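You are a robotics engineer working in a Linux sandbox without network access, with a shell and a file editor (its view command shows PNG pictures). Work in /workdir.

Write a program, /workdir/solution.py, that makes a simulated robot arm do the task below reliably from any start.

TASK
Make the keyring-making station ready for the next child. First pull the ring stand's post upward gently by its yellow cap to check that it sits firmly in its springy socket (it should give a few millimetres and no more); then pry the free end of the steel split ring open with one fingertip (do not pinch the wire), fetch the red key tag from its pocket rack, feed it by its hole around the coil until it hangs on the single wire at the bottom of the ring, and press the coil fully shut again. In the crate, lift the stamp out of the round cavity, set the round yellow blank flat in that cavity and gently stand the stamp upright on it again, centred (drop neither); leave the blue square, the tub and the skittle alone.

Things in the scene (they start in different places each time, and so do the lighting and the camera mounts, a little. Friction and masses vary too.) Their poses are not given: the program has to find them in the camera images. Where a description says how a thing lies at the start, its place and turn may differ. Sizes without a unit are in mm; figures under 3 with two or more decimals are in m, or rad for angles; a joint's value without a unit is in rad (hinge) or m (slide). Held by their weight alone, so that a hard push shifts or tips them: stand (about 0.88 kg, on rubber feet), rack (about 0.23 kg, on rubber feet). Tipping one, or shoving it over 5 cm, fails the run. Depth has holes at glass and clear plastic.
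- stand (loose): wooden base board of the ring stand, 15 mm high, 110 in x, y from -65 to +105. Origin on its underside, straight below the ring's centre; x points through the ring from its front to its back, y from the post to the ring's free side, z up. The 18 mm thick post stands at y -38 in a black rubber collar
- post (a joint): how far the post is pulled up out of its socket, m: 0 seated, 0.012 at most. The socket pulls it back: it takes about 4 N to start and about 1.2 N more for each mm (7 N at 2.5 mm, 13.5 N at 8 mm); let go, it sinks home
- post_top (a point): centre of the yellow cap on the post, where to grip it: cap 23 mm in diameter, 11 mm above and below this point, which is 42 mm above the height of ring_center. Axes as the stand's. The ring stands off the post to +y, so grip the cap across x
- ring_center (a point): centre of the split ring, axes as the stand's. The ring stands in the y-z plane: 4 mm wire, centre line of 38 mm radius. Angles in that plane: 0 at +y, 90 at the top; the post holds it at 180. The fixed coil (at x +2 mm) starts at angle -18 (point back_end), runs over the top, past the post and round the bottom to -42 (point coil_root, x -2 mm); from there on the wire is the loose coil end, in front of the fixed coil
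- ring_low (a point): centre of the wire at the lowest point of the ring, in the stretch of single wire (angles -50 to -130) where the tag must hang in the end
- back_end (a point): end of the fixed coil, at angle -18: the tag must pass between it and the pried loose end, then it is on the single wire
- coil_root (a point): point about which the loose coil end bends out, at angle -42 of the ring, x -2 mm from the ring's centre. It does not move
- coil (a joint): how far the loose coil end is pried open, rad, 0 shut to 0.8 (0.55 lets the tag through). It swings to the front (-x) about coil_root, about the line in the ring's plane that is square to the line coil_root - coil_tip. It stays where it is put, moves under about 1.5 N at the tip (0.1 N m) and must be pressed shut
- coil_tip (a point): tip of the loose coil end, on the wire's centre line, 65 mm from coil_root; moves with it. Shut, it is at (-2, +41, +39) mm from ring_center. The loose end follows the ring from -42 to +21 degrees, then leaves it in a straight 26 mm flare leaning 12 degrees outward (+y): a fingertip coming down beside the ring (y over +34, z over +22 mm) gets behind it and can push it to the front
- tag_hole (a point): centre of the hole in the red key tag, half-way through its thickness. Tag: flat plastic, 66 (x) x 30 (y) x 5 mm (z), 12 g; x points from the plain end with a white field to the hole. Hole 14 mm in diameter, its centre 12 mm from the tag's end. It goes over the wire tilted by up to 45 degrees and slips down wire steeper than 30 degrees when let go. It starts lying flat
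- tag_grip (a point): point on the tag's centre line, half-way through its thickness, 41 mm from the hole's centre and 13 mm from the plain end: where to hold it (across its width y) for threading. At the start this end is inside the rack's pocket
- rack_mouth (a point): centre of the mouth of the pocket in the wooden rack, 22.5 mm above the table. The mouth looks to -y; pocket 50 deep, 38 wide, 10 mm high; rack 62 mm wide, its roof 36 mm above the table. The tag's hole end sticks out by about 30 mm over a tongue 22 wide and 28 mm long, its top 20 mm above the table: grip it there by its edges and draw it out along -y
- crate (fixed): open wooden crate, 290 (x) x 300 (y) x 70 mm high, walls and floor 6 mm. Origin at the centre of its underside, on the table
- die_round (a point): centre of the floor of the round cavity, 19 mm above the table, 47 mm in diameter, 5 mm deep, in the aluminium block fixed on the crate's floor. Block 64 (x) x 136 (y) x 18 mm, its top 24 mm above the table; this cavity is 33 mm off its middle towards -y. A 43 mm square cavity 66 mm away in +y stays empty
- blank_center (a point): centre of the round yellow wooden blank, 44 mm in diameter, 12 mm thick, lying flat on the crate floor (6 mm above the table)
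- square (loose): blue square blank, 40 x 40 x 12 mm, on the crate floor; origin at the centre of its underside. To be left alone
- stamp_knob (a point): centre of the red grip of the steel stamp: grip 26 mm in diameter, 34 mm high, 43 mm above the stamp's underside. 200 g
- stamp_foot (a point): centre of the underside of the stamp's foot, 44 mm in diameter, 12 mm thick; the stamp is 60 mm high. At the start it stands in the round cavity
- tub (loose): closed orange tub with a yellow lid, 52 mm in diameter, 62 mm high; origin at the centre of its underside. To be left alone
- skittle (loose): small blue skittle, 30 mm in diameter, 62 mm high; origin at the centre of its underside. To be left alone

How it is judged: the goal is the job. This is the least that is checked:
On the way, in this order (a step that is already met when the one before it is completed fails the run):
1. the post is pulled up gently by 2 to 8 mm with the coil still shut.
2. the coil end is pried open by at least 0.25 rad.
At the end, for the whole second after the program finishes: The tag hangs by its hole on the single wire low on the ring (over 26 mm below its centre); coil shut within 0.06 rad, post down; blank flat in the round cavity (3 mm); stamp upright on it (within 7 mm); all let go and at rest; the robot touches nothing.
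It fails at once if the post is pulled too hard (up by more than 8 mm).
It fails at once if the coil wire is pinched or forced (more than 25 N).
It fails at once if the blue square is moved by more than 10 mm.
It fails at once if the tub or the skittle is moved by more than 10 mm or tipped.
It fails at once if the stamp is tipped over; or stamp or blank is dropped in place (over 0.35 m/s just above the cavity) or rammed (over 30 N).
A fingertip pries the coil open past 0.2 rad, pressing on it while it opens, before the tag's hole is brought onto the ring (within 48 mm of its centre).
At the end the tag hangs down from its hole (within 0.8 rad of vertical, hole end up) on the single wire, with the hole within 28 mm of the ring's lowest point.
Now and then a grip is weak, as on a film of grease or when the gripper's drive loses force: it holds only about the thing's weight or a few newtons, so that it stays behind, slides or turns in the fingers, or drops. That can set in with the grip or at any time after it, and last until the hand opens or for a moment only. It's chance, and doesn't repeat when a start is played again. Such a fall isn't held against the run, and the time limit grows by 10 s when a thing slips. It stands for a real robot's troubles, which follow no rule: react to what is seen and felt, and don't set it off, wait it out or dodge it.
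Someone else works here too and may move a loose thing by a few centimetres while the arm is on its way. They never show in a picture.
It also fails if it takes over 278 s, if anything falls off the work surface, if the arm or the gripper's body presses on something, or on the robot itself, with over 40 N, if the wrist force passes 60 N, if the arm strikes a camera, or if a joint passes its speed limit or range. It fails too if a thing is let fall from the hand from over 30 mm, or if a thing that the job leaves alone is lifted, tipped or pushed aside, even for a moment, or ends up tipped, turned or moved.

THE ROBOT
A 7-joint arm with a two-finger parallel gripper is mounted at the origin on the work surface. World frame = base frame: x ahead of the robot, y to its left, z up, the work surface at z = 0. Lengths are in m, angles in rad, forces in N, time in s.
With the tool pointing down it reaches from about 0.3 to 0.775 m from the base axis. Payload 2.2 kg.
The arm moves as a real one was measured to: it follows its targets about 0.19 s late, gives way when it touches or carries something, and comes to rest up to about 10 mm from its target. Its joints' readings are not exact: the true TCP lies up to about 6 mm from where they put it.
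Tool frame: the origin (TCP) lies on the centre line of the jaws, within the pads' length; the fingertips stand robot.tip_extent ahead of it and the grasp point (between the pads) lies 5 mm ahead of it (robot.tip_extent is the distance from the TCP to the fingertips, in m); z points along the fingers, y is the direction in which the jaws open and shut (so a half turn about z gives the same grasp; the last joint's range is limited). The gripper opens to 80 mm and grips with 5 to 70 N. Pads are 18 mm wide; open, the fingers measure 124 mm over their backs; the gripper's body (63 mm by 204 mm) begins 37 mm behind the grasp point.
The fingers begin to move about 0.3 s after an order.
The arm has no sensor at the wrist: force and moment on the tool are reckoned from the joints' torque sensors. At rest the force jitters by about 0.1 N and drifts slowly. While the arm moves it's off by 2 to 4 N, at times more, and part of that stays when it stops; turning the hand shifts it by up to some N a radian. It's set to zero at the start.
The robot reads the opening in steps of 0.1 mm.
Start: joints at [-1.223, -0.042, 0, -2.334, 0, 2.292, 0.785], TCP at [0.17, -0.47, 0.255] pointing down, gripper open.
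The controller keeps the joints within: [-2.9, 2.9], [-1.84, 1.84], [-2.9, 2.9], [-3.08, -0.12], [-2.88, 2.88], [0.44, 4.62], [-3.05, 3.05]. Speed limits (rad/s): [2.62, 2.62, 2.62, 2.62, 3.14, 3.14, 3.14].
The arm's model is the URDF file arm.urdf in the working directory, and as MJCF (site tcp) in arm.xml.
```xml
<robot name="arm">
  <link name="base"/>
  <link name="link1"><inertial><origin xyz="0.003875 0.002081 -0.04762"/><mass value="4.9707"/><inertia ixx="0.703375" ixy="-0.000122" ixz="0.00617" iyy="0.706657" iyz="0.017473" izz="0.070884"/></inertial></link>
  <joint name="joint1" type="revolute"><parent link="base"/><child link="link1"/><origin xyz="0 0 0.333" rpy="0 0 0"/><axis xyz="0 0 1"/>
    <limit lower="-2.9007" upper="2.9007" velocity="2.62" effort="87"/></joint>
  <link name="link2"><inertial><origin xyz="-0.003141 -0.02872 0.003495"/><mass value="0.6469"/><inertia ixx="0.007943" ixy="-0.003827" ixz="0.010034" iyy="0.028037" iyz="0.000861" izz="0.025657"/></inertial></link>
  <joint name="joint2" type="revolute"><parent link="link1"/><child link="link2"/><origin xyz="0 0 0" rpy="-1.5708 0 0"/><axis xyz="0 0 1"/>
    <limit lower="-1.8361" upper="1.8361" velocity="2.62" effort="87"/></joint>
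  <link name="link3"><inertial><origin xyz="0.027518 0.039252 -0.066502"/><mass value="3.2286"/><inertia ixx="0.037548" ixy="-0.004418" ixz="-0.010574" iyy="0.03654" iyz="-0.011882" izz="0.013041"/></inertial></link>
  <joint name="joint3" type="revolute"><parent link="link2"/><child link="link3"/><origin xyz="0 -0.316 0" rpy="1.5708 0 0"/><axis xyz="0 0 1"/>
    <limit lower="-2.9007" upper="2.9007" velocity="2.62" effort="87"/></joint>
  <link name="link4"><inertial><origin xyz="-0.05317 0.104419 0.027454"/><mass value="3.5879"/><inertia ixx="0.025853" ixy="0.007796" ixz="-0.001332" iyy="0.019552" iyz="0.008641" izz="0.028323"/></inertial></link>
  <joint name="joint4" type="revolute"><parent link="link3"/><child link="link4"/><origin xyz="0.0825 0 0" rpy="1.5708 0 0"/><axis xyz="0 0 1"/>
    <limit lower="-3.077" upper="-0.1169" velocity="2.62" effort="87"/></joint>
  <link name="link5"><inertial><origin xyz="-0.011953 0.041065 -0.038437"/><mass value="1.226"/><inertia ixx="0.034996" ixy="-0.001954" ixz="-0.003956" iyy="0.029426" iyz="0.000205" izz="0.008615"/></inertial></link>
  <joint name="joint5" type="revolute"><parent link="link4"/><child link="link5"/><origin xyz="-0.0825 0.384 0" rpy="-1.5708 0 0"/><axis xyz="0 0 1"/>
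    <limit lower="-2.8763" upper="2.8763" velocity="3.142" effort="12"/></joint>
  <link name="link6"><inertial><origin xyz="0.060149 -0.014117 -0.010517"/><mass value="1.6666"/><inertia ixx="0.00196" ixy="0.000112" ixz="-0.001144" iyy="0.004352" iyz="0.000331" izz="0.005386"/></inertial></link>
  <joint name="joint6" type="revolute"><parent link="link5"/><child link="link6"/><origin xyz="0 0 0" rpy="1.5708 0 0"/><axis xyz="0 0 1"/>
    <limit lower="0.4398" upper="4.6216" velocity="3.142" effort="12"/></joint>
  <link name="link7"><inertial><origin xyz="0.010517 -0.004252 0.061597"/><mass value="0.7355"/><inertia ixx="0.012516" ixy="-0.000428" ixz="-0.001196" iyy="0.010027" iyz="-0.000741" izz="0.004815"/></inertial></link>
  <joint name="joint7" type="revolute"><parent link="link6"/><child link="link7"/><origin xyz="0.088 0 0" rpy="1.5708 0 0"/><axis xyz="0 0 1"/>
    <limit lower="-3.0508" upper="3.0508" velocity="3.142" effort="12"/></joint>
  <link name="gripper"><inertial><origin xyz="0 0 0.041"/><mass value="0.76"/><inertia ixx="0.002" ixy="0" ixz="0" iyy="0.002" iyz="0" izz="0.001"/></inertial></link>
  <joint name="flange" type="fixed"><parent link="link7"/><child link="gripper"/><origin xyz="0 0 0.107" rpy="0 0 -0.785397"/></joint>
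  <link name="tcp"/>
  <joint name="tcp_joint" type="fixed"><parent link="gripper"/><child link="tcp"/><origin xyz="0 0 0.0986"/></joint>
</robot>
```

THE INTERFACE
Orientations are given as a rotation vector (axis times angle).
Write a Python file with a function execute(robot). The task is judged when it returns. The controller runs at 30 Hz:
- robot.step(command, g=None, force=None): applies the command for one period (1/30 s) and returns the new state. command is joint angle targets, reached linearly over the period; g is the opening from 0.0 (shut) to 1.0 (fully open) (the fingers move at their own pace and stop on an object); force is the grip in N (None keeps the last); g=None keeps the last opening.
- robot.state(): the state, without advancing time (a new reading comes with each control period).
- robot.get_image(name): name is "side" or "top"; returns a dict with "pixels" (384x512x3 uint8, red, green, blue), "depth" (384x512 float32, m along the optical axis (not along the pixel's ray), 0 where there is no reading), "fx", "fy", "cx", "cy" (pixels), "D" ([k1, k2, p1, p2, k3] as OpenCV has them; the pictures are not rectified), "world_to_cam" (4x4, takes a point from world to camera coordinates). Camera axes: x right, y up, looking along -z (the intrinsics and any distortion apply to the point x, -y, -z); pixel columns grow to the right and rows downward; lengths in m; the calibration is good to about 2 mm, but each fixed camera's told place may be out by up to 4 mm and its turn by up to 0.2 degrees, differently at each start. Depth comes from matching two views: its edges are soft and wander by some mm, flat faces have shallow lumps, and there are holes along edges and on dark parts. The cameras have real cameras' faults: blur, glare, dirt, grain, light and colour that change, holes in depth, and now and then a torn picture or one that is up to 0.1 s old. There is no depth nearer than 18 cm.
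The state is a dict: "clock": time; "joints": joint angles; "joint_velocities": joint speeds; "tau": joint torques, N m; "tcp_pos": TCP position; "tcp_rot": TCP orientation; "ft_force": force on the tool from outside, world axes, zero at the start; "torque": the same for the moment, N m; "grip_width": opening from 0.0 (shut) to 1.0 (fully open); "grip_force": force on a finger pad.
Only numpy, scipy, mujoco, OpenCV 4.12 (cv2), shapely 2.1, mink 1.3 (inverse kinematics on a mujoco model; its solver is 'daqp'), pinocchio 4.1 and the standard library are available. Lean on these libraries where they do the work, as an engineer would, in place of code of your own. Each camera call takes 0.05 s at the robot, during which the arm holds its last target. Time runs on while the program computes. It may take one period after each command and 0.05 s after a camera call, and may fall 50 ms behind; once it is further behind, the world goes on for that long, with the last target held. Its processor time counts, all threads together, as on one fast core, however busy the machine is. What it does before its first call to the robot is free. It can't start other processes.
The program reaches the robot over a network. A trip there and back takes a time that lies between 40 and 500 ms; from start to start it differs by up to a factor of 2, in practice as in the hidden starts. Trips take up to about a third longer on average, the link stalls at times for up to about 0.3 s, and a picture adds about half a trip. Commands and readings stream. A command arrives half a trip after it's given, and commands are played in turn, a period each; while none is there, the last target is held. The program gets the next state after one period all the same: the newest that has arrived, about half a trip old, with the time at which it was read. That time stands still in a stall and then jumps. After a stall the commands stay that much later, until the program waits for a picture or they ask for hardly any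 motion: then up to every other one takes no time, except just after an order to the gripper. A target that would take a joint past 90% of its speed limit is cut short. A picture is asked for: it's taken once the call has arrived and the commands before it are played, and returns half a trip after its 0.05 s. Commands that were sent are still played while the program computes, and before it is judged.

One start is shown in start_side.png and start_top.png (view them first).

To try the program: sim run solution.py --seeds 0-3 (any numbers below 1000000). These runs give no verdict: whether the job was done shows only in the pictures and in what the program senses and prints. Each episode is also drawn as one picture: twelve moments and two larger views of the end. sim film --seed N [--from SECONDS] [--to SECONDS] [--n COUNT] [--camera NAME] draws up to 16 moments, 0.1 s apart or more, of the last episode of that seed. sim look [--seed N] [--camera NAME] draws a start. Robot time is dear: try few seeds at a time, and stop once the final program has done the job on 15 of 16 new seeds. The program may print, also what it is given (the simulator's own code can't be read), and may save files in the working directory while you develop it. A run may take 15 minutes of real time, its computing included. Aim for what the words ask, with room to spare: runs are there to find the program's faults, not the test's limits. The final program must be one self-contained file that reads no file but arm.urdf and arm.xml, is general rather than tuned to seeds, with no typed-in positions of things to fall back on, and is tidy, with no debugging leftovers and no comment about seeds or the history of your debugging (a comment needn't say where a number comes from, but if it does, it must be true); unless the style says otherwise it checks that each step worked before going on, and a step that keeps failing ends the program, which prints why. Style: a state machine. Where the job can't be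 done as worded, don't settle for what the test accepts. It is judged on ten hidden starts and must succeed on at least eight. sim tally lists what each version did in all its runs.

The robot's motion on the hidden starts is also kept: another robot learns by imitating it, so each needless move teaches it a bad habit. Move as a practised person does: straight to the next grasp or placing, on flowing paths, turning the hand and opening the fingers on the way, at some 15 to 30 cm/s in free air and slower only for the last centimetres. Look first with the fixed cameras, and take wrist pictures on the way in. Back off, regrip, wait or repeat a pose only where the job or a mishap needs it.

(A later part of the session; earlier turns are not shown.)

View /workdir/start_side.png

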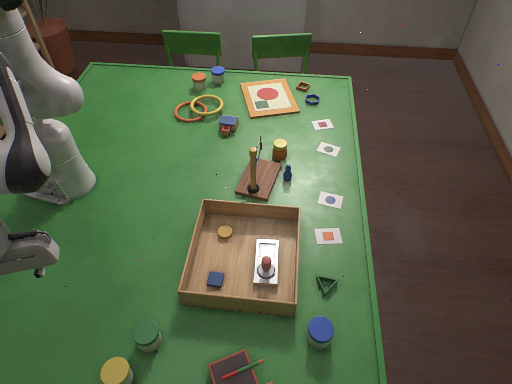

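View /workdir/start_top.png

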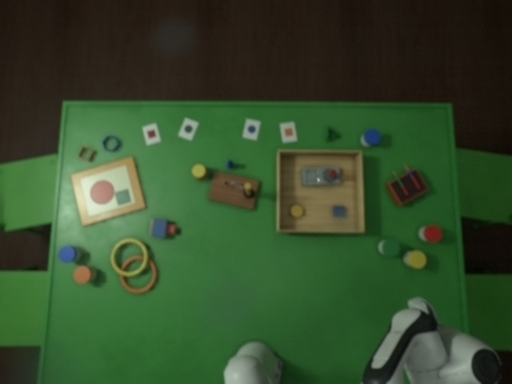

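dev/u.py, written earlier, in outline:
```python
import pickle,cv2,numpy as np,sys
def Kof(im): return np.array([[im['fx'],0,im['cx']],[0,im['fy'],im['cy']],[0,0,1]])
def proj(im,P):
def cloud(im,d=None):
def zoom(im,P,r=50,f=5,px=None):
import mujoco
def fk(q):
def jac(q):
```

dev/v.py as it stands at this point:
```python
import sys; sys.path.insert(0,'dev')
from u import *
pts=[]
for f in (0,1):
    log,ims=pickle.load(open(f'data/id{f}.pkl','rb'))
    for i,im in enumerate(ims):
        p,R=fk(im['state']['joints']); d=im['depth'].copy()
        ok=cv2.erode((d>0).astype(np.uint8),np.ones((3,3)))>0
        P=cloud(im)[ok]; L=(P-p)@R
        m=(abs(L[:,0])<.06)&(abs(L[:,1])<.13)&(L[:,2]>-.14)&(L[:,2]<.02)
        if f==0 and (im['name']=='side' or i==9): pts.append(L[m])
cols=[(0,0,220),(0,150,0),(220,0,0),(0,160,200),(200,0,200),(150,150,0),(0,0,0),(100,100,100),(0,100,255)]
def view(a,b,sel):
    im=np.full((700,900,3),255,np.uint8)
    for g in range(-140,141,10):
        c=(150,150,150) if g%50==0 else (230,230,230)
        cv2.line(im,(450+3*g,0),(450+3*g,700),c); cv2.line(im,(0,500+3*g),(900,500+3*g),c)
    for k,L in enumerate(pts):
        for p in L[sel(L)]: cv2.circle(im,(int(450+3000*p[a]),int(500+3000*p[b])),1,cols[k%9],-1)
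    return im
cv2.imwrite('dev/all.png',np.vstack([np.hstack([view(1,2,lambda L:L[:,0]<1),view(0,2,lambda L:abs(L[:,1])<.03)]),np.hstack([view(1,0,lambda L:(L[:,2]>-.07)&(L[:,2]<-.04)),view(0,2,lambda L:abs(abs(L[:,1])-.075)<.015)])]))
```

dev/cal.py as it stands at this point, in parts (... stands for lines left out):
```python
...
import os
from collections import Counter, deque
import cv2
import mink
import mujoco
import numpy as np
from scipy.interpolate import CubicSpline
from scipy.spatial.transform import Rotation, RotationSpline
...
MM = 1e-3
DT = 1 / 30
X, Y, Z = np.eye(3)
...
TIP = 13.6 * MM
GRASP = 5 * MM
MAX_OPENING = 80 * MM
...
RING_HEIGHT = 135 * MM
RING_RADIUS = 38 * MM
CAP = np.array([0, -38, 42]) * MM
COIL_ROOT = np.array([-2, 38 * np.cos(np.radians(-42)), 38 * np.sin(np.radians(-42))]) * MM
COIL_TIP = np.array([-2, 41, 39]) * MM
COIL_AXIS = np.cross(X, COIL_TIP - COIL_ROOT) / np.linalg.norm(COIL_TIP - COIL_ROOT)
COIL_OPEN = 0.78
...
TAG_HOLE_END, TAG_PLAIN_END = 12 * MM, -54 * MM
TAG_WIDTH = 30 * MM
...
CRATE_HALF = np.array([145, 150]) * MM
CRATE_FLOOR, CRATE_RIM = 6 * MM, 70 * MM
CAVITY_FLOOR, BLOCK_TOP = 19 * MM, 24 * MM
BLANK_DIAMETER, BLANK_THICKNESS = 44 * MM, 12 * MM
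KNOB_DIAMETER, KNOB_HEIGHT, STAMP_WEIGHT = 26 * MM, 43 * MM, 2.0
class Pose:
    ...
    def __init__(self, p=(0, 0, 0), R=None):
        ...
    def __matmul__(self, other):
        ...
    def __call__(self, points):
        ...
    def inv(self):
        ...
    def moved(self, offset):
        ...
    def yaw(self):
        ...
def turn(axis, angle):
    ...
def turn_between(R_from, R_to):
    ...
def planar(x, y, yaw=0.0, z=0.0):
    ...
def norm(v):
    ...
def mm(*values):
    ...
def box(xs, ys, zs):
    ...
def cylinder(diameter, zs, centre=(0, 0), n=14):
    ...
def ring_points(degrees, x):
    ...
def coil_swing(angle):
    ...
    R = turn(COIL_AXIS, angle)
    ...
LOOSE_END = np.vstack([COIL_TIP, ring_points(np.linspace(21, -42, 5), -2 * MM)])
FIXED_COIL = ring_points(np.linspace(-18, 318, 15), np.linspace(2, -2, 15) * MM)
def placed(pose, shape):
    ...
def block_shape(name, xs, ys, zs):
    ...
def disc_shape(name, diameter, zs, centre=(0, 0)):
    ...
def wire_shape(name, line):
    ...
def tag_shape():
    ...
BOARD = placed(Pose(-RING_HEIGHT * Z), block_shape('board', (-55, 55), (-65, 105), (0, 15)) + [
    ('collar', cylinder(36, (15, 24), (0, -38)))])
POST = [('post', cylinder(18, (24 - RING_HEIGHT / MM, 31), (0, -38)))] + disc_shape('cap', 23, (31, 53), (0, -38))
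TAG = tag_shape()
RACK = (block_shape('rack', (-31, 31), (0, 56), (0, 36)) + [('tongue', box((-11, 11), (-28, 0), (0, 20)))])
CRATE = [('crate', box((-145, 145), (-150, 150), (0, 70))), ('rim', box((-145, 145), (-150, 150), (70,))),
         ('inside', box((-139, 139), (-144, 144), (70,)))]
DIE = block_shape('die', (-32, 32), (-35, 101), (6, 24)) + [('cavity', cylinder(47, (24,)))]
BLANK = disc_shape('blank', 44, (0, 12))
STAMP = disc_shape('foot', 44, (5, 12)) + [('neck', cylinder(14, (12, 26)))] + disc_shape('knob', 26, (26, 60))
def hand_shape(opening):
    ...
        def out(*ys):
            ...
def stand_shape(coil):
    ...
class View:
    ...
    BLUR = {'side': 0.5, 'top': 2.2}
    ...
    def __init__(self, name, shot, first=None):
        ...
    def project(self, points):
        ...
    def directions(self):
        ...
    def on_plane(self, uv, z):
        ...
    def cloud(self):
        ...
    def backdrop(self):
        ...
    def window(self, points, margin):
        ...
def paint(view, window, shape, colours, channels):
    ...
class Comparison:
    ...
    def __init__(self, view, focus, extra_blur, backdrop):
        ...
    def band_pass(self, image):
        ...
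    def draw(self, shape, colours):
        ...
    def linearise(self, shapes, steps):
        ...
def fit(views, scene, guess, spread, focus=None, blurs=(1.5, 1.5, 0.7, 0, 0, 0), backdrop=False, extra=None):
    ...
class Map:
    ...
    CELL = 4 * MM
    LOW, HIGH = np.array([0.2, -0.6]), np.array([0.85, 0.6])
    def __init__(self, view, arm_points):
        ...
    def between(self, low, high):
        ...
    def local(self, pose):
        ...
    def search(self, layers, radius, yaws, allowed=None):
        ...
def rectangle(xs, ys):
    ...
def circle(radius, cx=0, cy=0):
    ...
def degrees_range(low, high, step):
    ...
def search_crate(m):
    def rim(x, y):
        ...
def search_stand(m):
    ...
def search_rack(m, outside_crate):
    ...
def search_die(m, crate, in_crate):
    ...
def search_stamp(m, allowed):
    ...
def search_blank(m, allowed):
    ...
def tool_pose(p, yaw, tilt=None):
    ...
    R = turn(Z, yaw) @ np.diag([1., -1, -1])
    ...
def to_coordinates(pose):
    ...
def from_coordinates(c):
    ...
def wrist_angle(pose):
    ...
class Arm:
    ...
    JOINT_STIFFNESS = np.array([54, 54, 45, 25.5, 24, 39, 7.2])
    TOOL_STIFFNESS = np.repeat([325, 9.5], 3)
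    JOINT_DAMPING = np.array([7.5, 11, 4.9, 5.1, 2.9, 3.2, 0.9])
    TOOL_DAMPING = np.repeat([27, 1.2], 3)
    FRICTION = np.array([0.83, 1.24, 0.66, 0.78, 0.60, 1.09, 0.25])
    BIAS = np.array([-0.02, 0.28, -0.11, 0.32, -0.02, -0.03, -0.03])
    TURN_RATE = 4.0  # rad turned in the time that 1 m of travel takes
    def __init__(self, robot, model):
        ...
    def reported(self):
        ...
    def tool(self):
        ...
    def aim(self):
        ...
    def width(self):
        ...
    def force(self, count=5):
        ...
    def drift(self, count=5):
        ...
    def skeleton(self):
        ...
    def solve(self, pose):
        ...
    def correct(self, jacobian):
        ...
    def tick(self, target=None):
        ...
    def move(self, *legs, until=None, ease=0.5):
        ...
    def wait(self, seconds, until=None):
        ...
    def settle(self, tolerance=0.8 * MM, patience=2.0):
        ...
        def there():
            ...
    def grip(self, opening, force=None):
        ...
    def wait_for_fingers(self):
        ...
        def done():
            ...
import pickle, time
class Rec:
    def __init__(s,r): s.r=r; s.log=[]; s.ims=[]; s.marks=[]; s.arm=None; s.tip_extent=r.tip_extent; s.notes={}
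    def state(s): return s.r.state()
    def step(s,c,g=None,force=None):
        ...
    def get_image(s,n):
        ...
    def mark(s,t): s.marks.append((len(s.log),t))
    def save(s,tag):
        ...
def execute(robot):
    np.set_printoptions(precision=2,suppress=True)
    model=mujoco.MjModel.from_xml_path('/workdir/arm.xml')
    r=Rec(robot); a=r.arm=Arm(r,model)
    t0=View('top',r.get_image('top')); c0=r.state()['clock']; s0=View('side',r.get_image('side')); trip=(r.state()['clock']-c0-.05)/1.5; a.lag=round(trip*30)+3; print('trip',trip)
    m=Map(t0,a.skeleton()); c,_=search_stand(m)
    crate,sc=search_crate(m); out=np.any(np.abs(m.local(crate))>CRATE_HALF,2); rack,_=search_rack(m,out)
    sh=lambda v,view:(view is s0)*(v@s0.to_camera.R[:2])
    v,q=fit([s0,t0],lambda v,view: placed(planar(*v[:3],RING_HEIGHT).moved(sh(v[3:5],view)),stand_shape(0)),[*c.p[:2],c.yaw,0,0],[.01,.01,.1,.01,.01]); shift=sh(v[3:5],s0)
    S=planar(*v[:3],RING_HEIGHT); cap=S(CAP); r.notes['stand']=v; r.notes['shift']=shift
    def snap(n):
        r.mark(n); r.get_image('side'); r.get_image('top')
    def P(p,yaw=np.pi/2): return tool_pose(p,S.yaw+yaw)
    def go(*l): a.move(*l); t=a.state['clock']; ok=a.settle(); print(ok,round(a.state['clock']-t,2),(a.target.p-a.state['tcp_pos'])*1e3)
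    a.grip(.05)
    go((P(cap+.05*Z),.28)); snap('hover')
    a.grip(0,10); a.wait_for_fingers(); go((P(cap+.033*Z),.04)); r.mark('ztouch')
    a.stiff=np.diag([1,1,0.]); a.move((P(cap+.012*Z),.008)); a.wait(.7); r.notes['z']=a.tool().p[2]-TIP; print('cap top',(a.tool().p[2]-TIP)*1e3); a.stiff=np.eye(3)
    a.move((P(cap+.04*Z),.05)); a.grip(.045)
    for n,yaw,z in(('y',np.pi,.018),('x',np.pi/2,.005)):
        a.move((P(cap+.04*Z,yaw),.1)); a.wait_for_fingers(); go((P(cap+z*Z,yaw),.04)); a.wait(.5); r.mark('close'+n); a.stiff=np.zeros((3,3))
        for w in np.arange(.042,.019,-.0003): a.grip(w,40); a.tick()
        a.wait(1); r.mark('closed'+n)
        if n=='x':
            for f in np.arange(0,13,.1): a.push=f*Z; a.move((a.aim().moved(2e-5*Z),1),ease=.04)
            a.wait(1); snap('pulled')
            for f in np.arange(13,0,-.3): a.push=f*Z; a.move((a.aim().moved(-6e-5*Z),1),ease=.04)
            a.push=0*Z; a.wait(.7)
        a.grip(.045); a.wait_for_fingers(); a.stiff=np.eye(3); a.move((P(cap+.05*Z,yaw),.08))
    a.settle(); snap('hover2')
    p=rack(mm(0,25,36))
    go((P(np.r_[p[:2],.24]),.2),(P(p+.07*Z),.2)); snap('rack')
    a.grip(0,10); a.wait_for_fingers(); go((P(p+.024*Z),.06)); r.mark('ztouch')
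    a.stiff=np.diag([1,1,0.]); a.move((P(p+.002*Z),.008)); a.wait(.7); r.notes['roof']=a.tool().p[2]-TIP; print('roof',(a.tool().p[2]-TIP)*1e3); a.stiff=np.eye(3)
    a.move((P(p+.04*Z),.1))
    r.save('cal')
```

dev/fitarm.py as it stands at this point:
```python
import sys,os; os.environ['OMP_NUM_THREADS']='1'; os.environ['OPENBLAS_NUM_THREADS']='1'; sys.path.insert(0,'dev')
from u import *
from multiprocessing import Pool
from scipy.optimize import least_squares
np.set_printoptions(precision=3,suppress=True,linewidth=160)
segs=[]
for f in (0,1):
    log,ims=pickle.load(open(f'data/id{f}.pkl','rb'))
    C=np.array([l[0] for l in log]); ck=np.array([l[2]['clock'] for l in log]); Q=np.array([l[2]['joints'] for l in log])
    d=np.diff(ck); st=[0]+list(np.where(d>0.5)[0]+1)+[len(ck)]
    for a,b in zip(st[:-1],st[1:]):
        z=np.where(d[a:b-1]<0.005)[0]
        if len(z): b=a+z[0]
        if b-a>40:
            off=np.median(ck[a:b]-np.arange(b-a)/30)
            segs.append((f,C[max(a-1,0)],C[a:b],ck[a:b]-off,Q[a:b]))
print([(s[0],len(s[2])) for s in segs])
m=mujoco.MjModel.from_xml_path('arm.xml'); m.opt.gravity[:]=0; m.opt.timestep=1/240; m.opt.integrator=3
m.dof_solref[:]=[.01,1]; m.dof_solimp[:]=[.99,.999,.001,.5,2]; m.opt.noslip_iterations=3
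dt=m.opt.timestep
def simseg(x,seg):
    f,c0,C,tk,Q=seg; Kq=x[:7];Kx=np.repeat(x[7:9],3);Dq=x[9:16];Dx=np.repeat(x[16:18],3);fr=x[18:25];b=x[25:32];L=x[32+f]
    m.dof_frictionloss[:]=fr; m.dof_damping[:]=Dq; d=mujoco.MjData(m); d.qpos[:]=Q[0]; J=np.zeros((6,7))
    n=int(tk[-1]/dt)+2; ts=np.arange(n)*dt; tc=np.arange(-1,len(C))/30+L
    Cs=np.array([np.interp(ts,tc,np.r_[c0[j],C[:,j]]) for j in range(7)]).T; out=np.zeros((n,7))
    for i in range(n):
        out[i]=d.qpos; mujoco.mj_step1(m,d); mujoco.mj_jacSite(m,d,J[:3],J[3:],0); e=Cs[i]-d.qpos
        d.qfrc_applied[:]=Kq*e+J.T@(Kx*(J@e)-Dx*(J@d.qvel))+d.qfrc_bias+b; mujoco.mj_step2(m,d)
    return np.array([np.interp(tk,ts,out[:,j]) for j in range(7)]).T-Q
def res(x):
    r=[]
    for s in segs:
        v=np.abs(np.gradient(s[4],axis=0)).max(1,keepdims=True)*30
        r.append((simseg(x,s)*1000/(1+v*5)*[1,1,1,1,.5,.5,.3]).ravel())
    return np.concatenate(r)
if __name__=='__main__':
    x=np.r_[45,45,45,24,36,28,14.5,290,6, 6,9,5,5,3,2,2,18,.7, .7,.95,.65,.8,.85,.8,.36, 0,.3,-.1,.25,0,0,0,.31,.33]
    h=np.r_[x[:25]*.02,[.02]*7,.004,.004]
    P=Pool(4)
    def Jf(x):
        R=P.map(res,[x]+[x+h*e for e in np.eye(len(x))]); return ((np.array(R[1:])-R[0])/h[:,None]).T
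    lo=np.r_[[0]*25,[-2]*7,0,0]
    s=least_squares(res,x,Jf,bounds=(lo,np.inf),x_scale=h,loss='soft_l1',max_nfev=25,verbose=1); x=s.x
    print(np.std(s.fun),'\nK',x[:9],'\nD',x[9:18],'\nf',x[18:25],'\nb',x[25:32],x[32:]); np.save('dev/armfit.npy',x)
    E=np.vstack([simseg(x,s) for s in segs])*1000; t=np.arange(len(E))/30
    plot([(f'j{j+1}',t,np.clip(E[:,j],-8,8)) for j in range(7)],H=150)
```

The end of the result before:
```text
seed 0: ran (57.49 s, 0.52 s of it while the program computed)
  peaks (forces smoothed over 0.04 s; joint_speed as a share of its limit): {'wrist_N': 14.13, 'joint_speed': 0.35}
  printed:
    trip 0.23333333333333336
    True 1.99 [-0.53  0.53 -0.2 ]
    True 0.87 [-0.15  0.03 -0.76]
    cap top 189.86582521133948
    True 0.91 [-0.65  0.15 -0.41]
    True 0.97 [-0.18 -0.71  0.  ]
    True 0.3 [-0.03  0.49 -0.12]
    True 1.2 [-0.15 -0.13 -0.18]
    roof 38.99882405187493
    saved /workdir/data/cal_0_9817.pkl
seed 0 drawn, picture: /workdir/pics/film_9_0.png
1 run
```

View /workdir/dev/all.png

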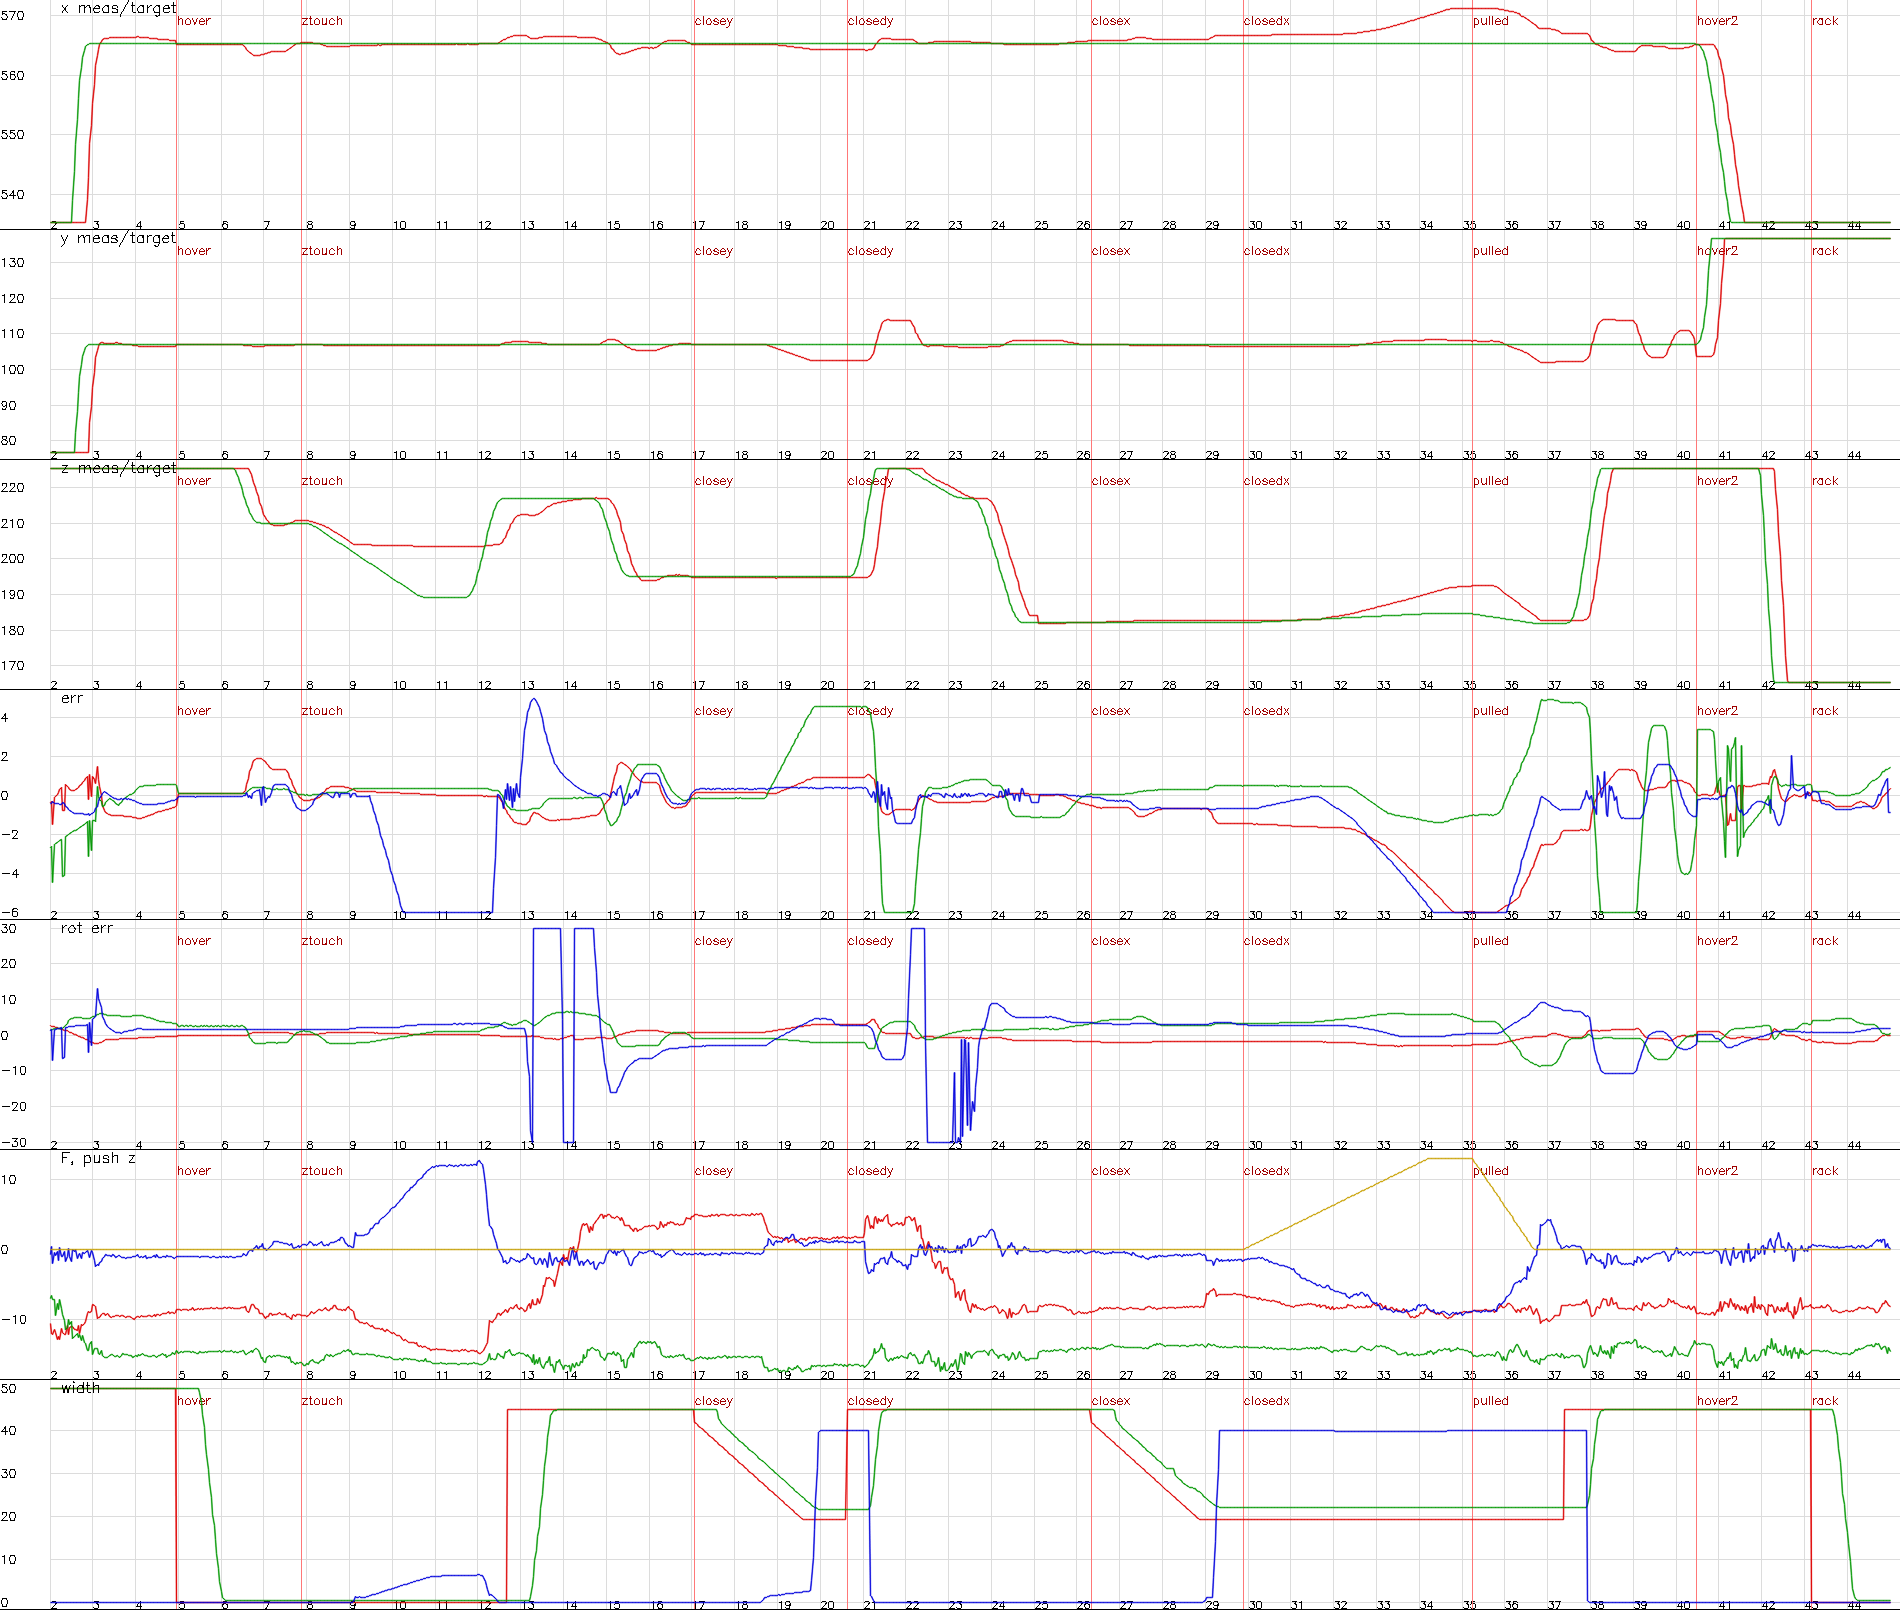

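```bash
cd /workdir; cat > dev/v.py <<'E'
import sys,glob; sys.path.insert(0,'dev')
from u import *
D=pickle.load(open(glob.glob('data/cal_0_*')[0],'rb')); log=D['log']; t=np.arange(len(log))/30
C=np.array([l[0] for l in log]); Q=np.array([l[2]['joints'] for l in log]); k=(t>37.5)&(t<40.4)
Cl=np.vstack([np.tile(C[0],(9,1)),C[:-9]])
plot([(f'j{j+1}',t[k],(np.c_[Cl[k,j],Q[k,j]]-Q[k,j][-1])*1e3) for j in range(7)],H=200)
g=np.array([l[2]['grip_force'] for l in log]); w=np.array([l[2]['grip_width']*80 for l in log])
print(g[265:300].round(2)); print(np.c_[w,g][555:600:2].round(2).T); print(np.c_[w,g][862:880].round(2).T)
E
python dev/v.py
```

View /workdir/dev/all.png

```text
[0.   0.   0.   0.   0.   0.   0.   0.   0.06 1.4  0.94 1.06 1.17 0.99
 1.15 1.06 1.12 1.22 1.33 1.45 1.56 1.66 1.79 1.87 1.97 2.08 2.16 2.29
 2.39 2.5  2.6  2.71 2.81 2.92 3.02]
[[34.28 33.61 33.06 32.5  31.83 31.28 30.72 30.05 29.5  28.94 28.27 27.71
  27.05 26.49 25.93 25.27 24.71 24.15 23.49 22.93 22.37 22.04 21.7 ]
 [ 0.    0.    0.    1.08  1.19  1.44  1.5   1.57  1.67  1.74  1.83  1.91
   2.    2.08  2.16  2.18  2.33  2.41  2.5   2.58 10.43 23.75 39.56]]
[[26.6  26.49 26.16 25.93 25.71 25.27 25.04 24.71 24.38 24.15 23.82 23.49
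  23.26 22.93 22.71 22.48 22.37 22.26]
 [ 0.    0.    0.    0.    0.    0.    0.    0.    0.42  0.99  1.05  1.08
   1.09  1.09  5.65 14.19 22.62 30.91]]
```

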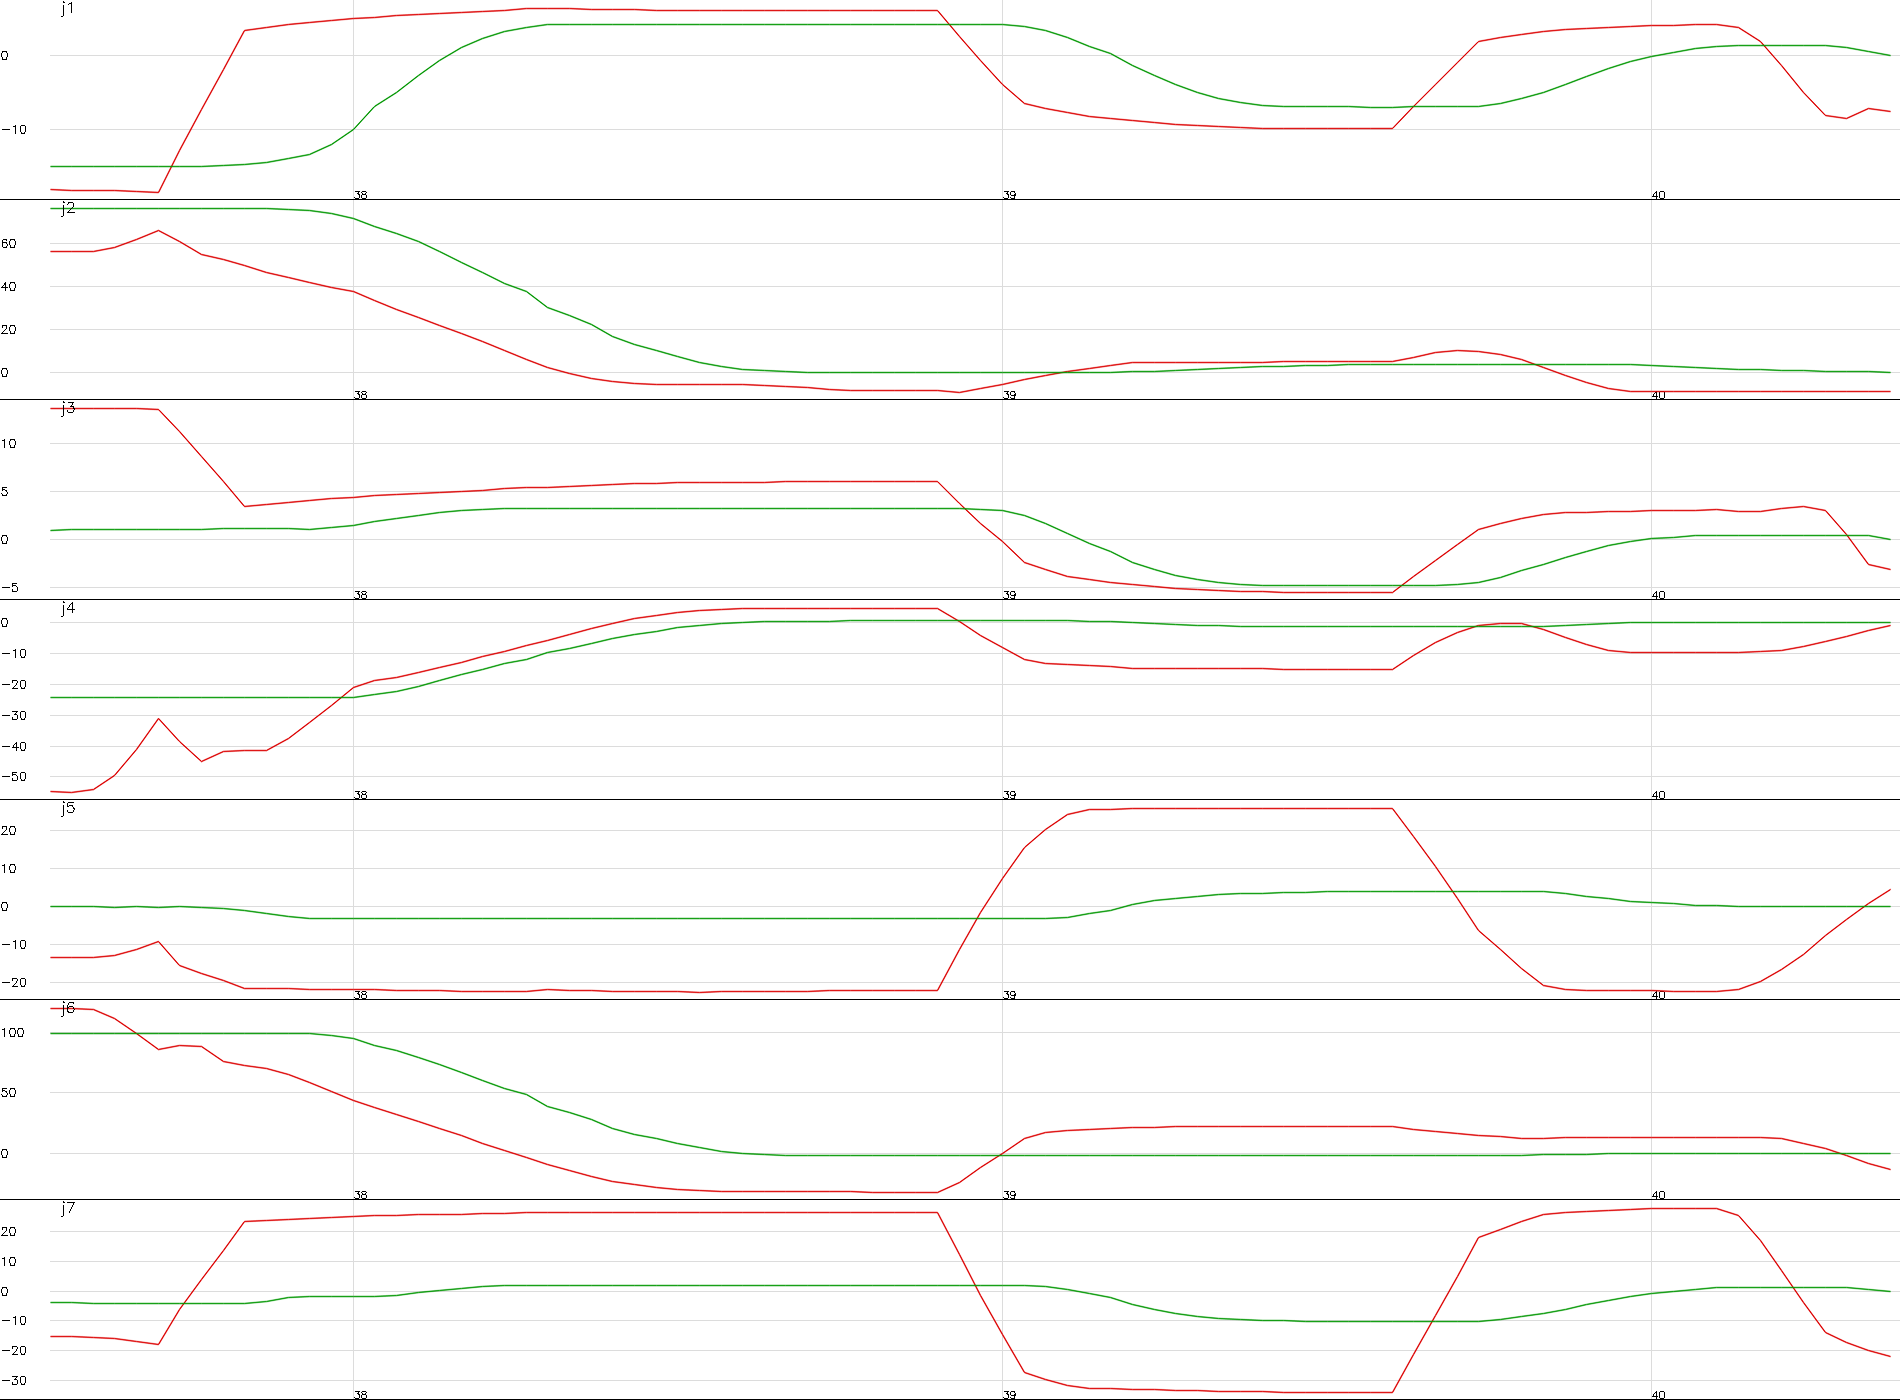

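```bash
cd /workdir; cat > dev/id_body.py <<'E'
def execute(robot):
    model=mujoco.MjModel.from_xml_path('/workdir/arm.xml')
    r=Rec(robot); a=r.arm=Arm(r,model); rng=np.random.default_rng(0); r.get_image('side')
    for pose in (tool_pose([.57,.1,.27],np.pi/2),tool_pose([.44,.15,.24],np.pi,turn(Y,-.7)),tool_pose([.5,-.2,.17],0.)):
        a.move((pose,.25)); a.wait(.5); q=a.reference.q
        for rep in range(4):
            r.get_image('side'); r.mark('seg')
            kn=np.vstack([np.zeros((2,7)),rng.uniform(-1,1,(7,7))*[.025,.03,.025,.045,.055,.055,.07],np.zeros((2,7))])
            kn=np.repeat(kn,2,0)
            for t in np.arange(0,len(kn)-1,1/7): r.step(q+np.array([np.interp(t,np.arange(len(kn)),c) for c in kn.T]),1.,20)
        r.get_image('side'); r.mark('end')
    r.save('ident')
E
cat src/a_head.py src/b_vision.py src/c_arm.py dev/rec.py dev/id_body.py > dev/cal.py; sim run dev/cal.py --seeds 1
python - <<'E'
s=open('dev/fitarm.py').read()
s=s.replace("for f in (0,1):\n    log,ims=pickle.load(open(f'data/id{f}.pkl','rb'))\n","import glob\nfor f in (0,1,2):\n    log=pickle.load(open(f'data/id{f}.pkl','rb'))[0] if f<2 else pickle.load(open(glob.glob('data/ident_*')[0],'rb'))['log']\n")
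s=s.replace("d>0.5","d>0.33").replace(".31,.33]",".31,.33,.33]").replace(".004,.004]",".004,.004,.004]").replace("[-2]*7,0,0]","[-2]*7,0,0,0]").replace("max_nfev=25","max_nfev=40")
open('dev/fitarm.py','w').write(s)
E
cp dev/armfit.npy dev/armfit0.npy; python dev/fitarm.py
```

View /workdir/dev/all.png

```text
seed 1: ran (77.17 s, 0.1 s of it while the program computed)
  peaks (forces smoothed over 0.04 s; joint_speed as a share of its limit): {'wrist_N': 2.01, 'joint_speed': 0.71}
  printed:
    saved /workdir/data/ident_0_3395.pkl
seed 1 drawn, picture: /workdir/pics/film_10_1.png
1 run
[(0, 150), (0, 528), (0, 60), (0, 289), (0, 62), (1, 150), (1, 111), (1, 120), (1, 408), (1, 90), (2, 113), (2, 147), (2, 147), (2, 147), (2, 147), (2, 76), (2, 147), (2, 147), (2, 147), (2, 147), (2, 117), (2, 147), (2, 147), (2, 147), (2, 147)]
`xtol` termination condition is satisfied.
Function evaluations 18, initial cost 1.1560e+04, final cost 6.2621e+03, first-order optimality 3.81e+01.
0.8454883484218711 
K [ 50.851  47.648  52.484  33.097  34.57   39.429   8.672 347.352  11.046] 
D [ 7.359  9.829  6.689  6.589  3.964  3.032  1.03  29.989  1.359] 
f [0.829 1.179 0.68  0.915 0.846 1.095 0.314] 
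b [ 0.06   0.254 -0.027  0.366  0.002  0.083 -0.009] [0.307 0.319 0.314]
```

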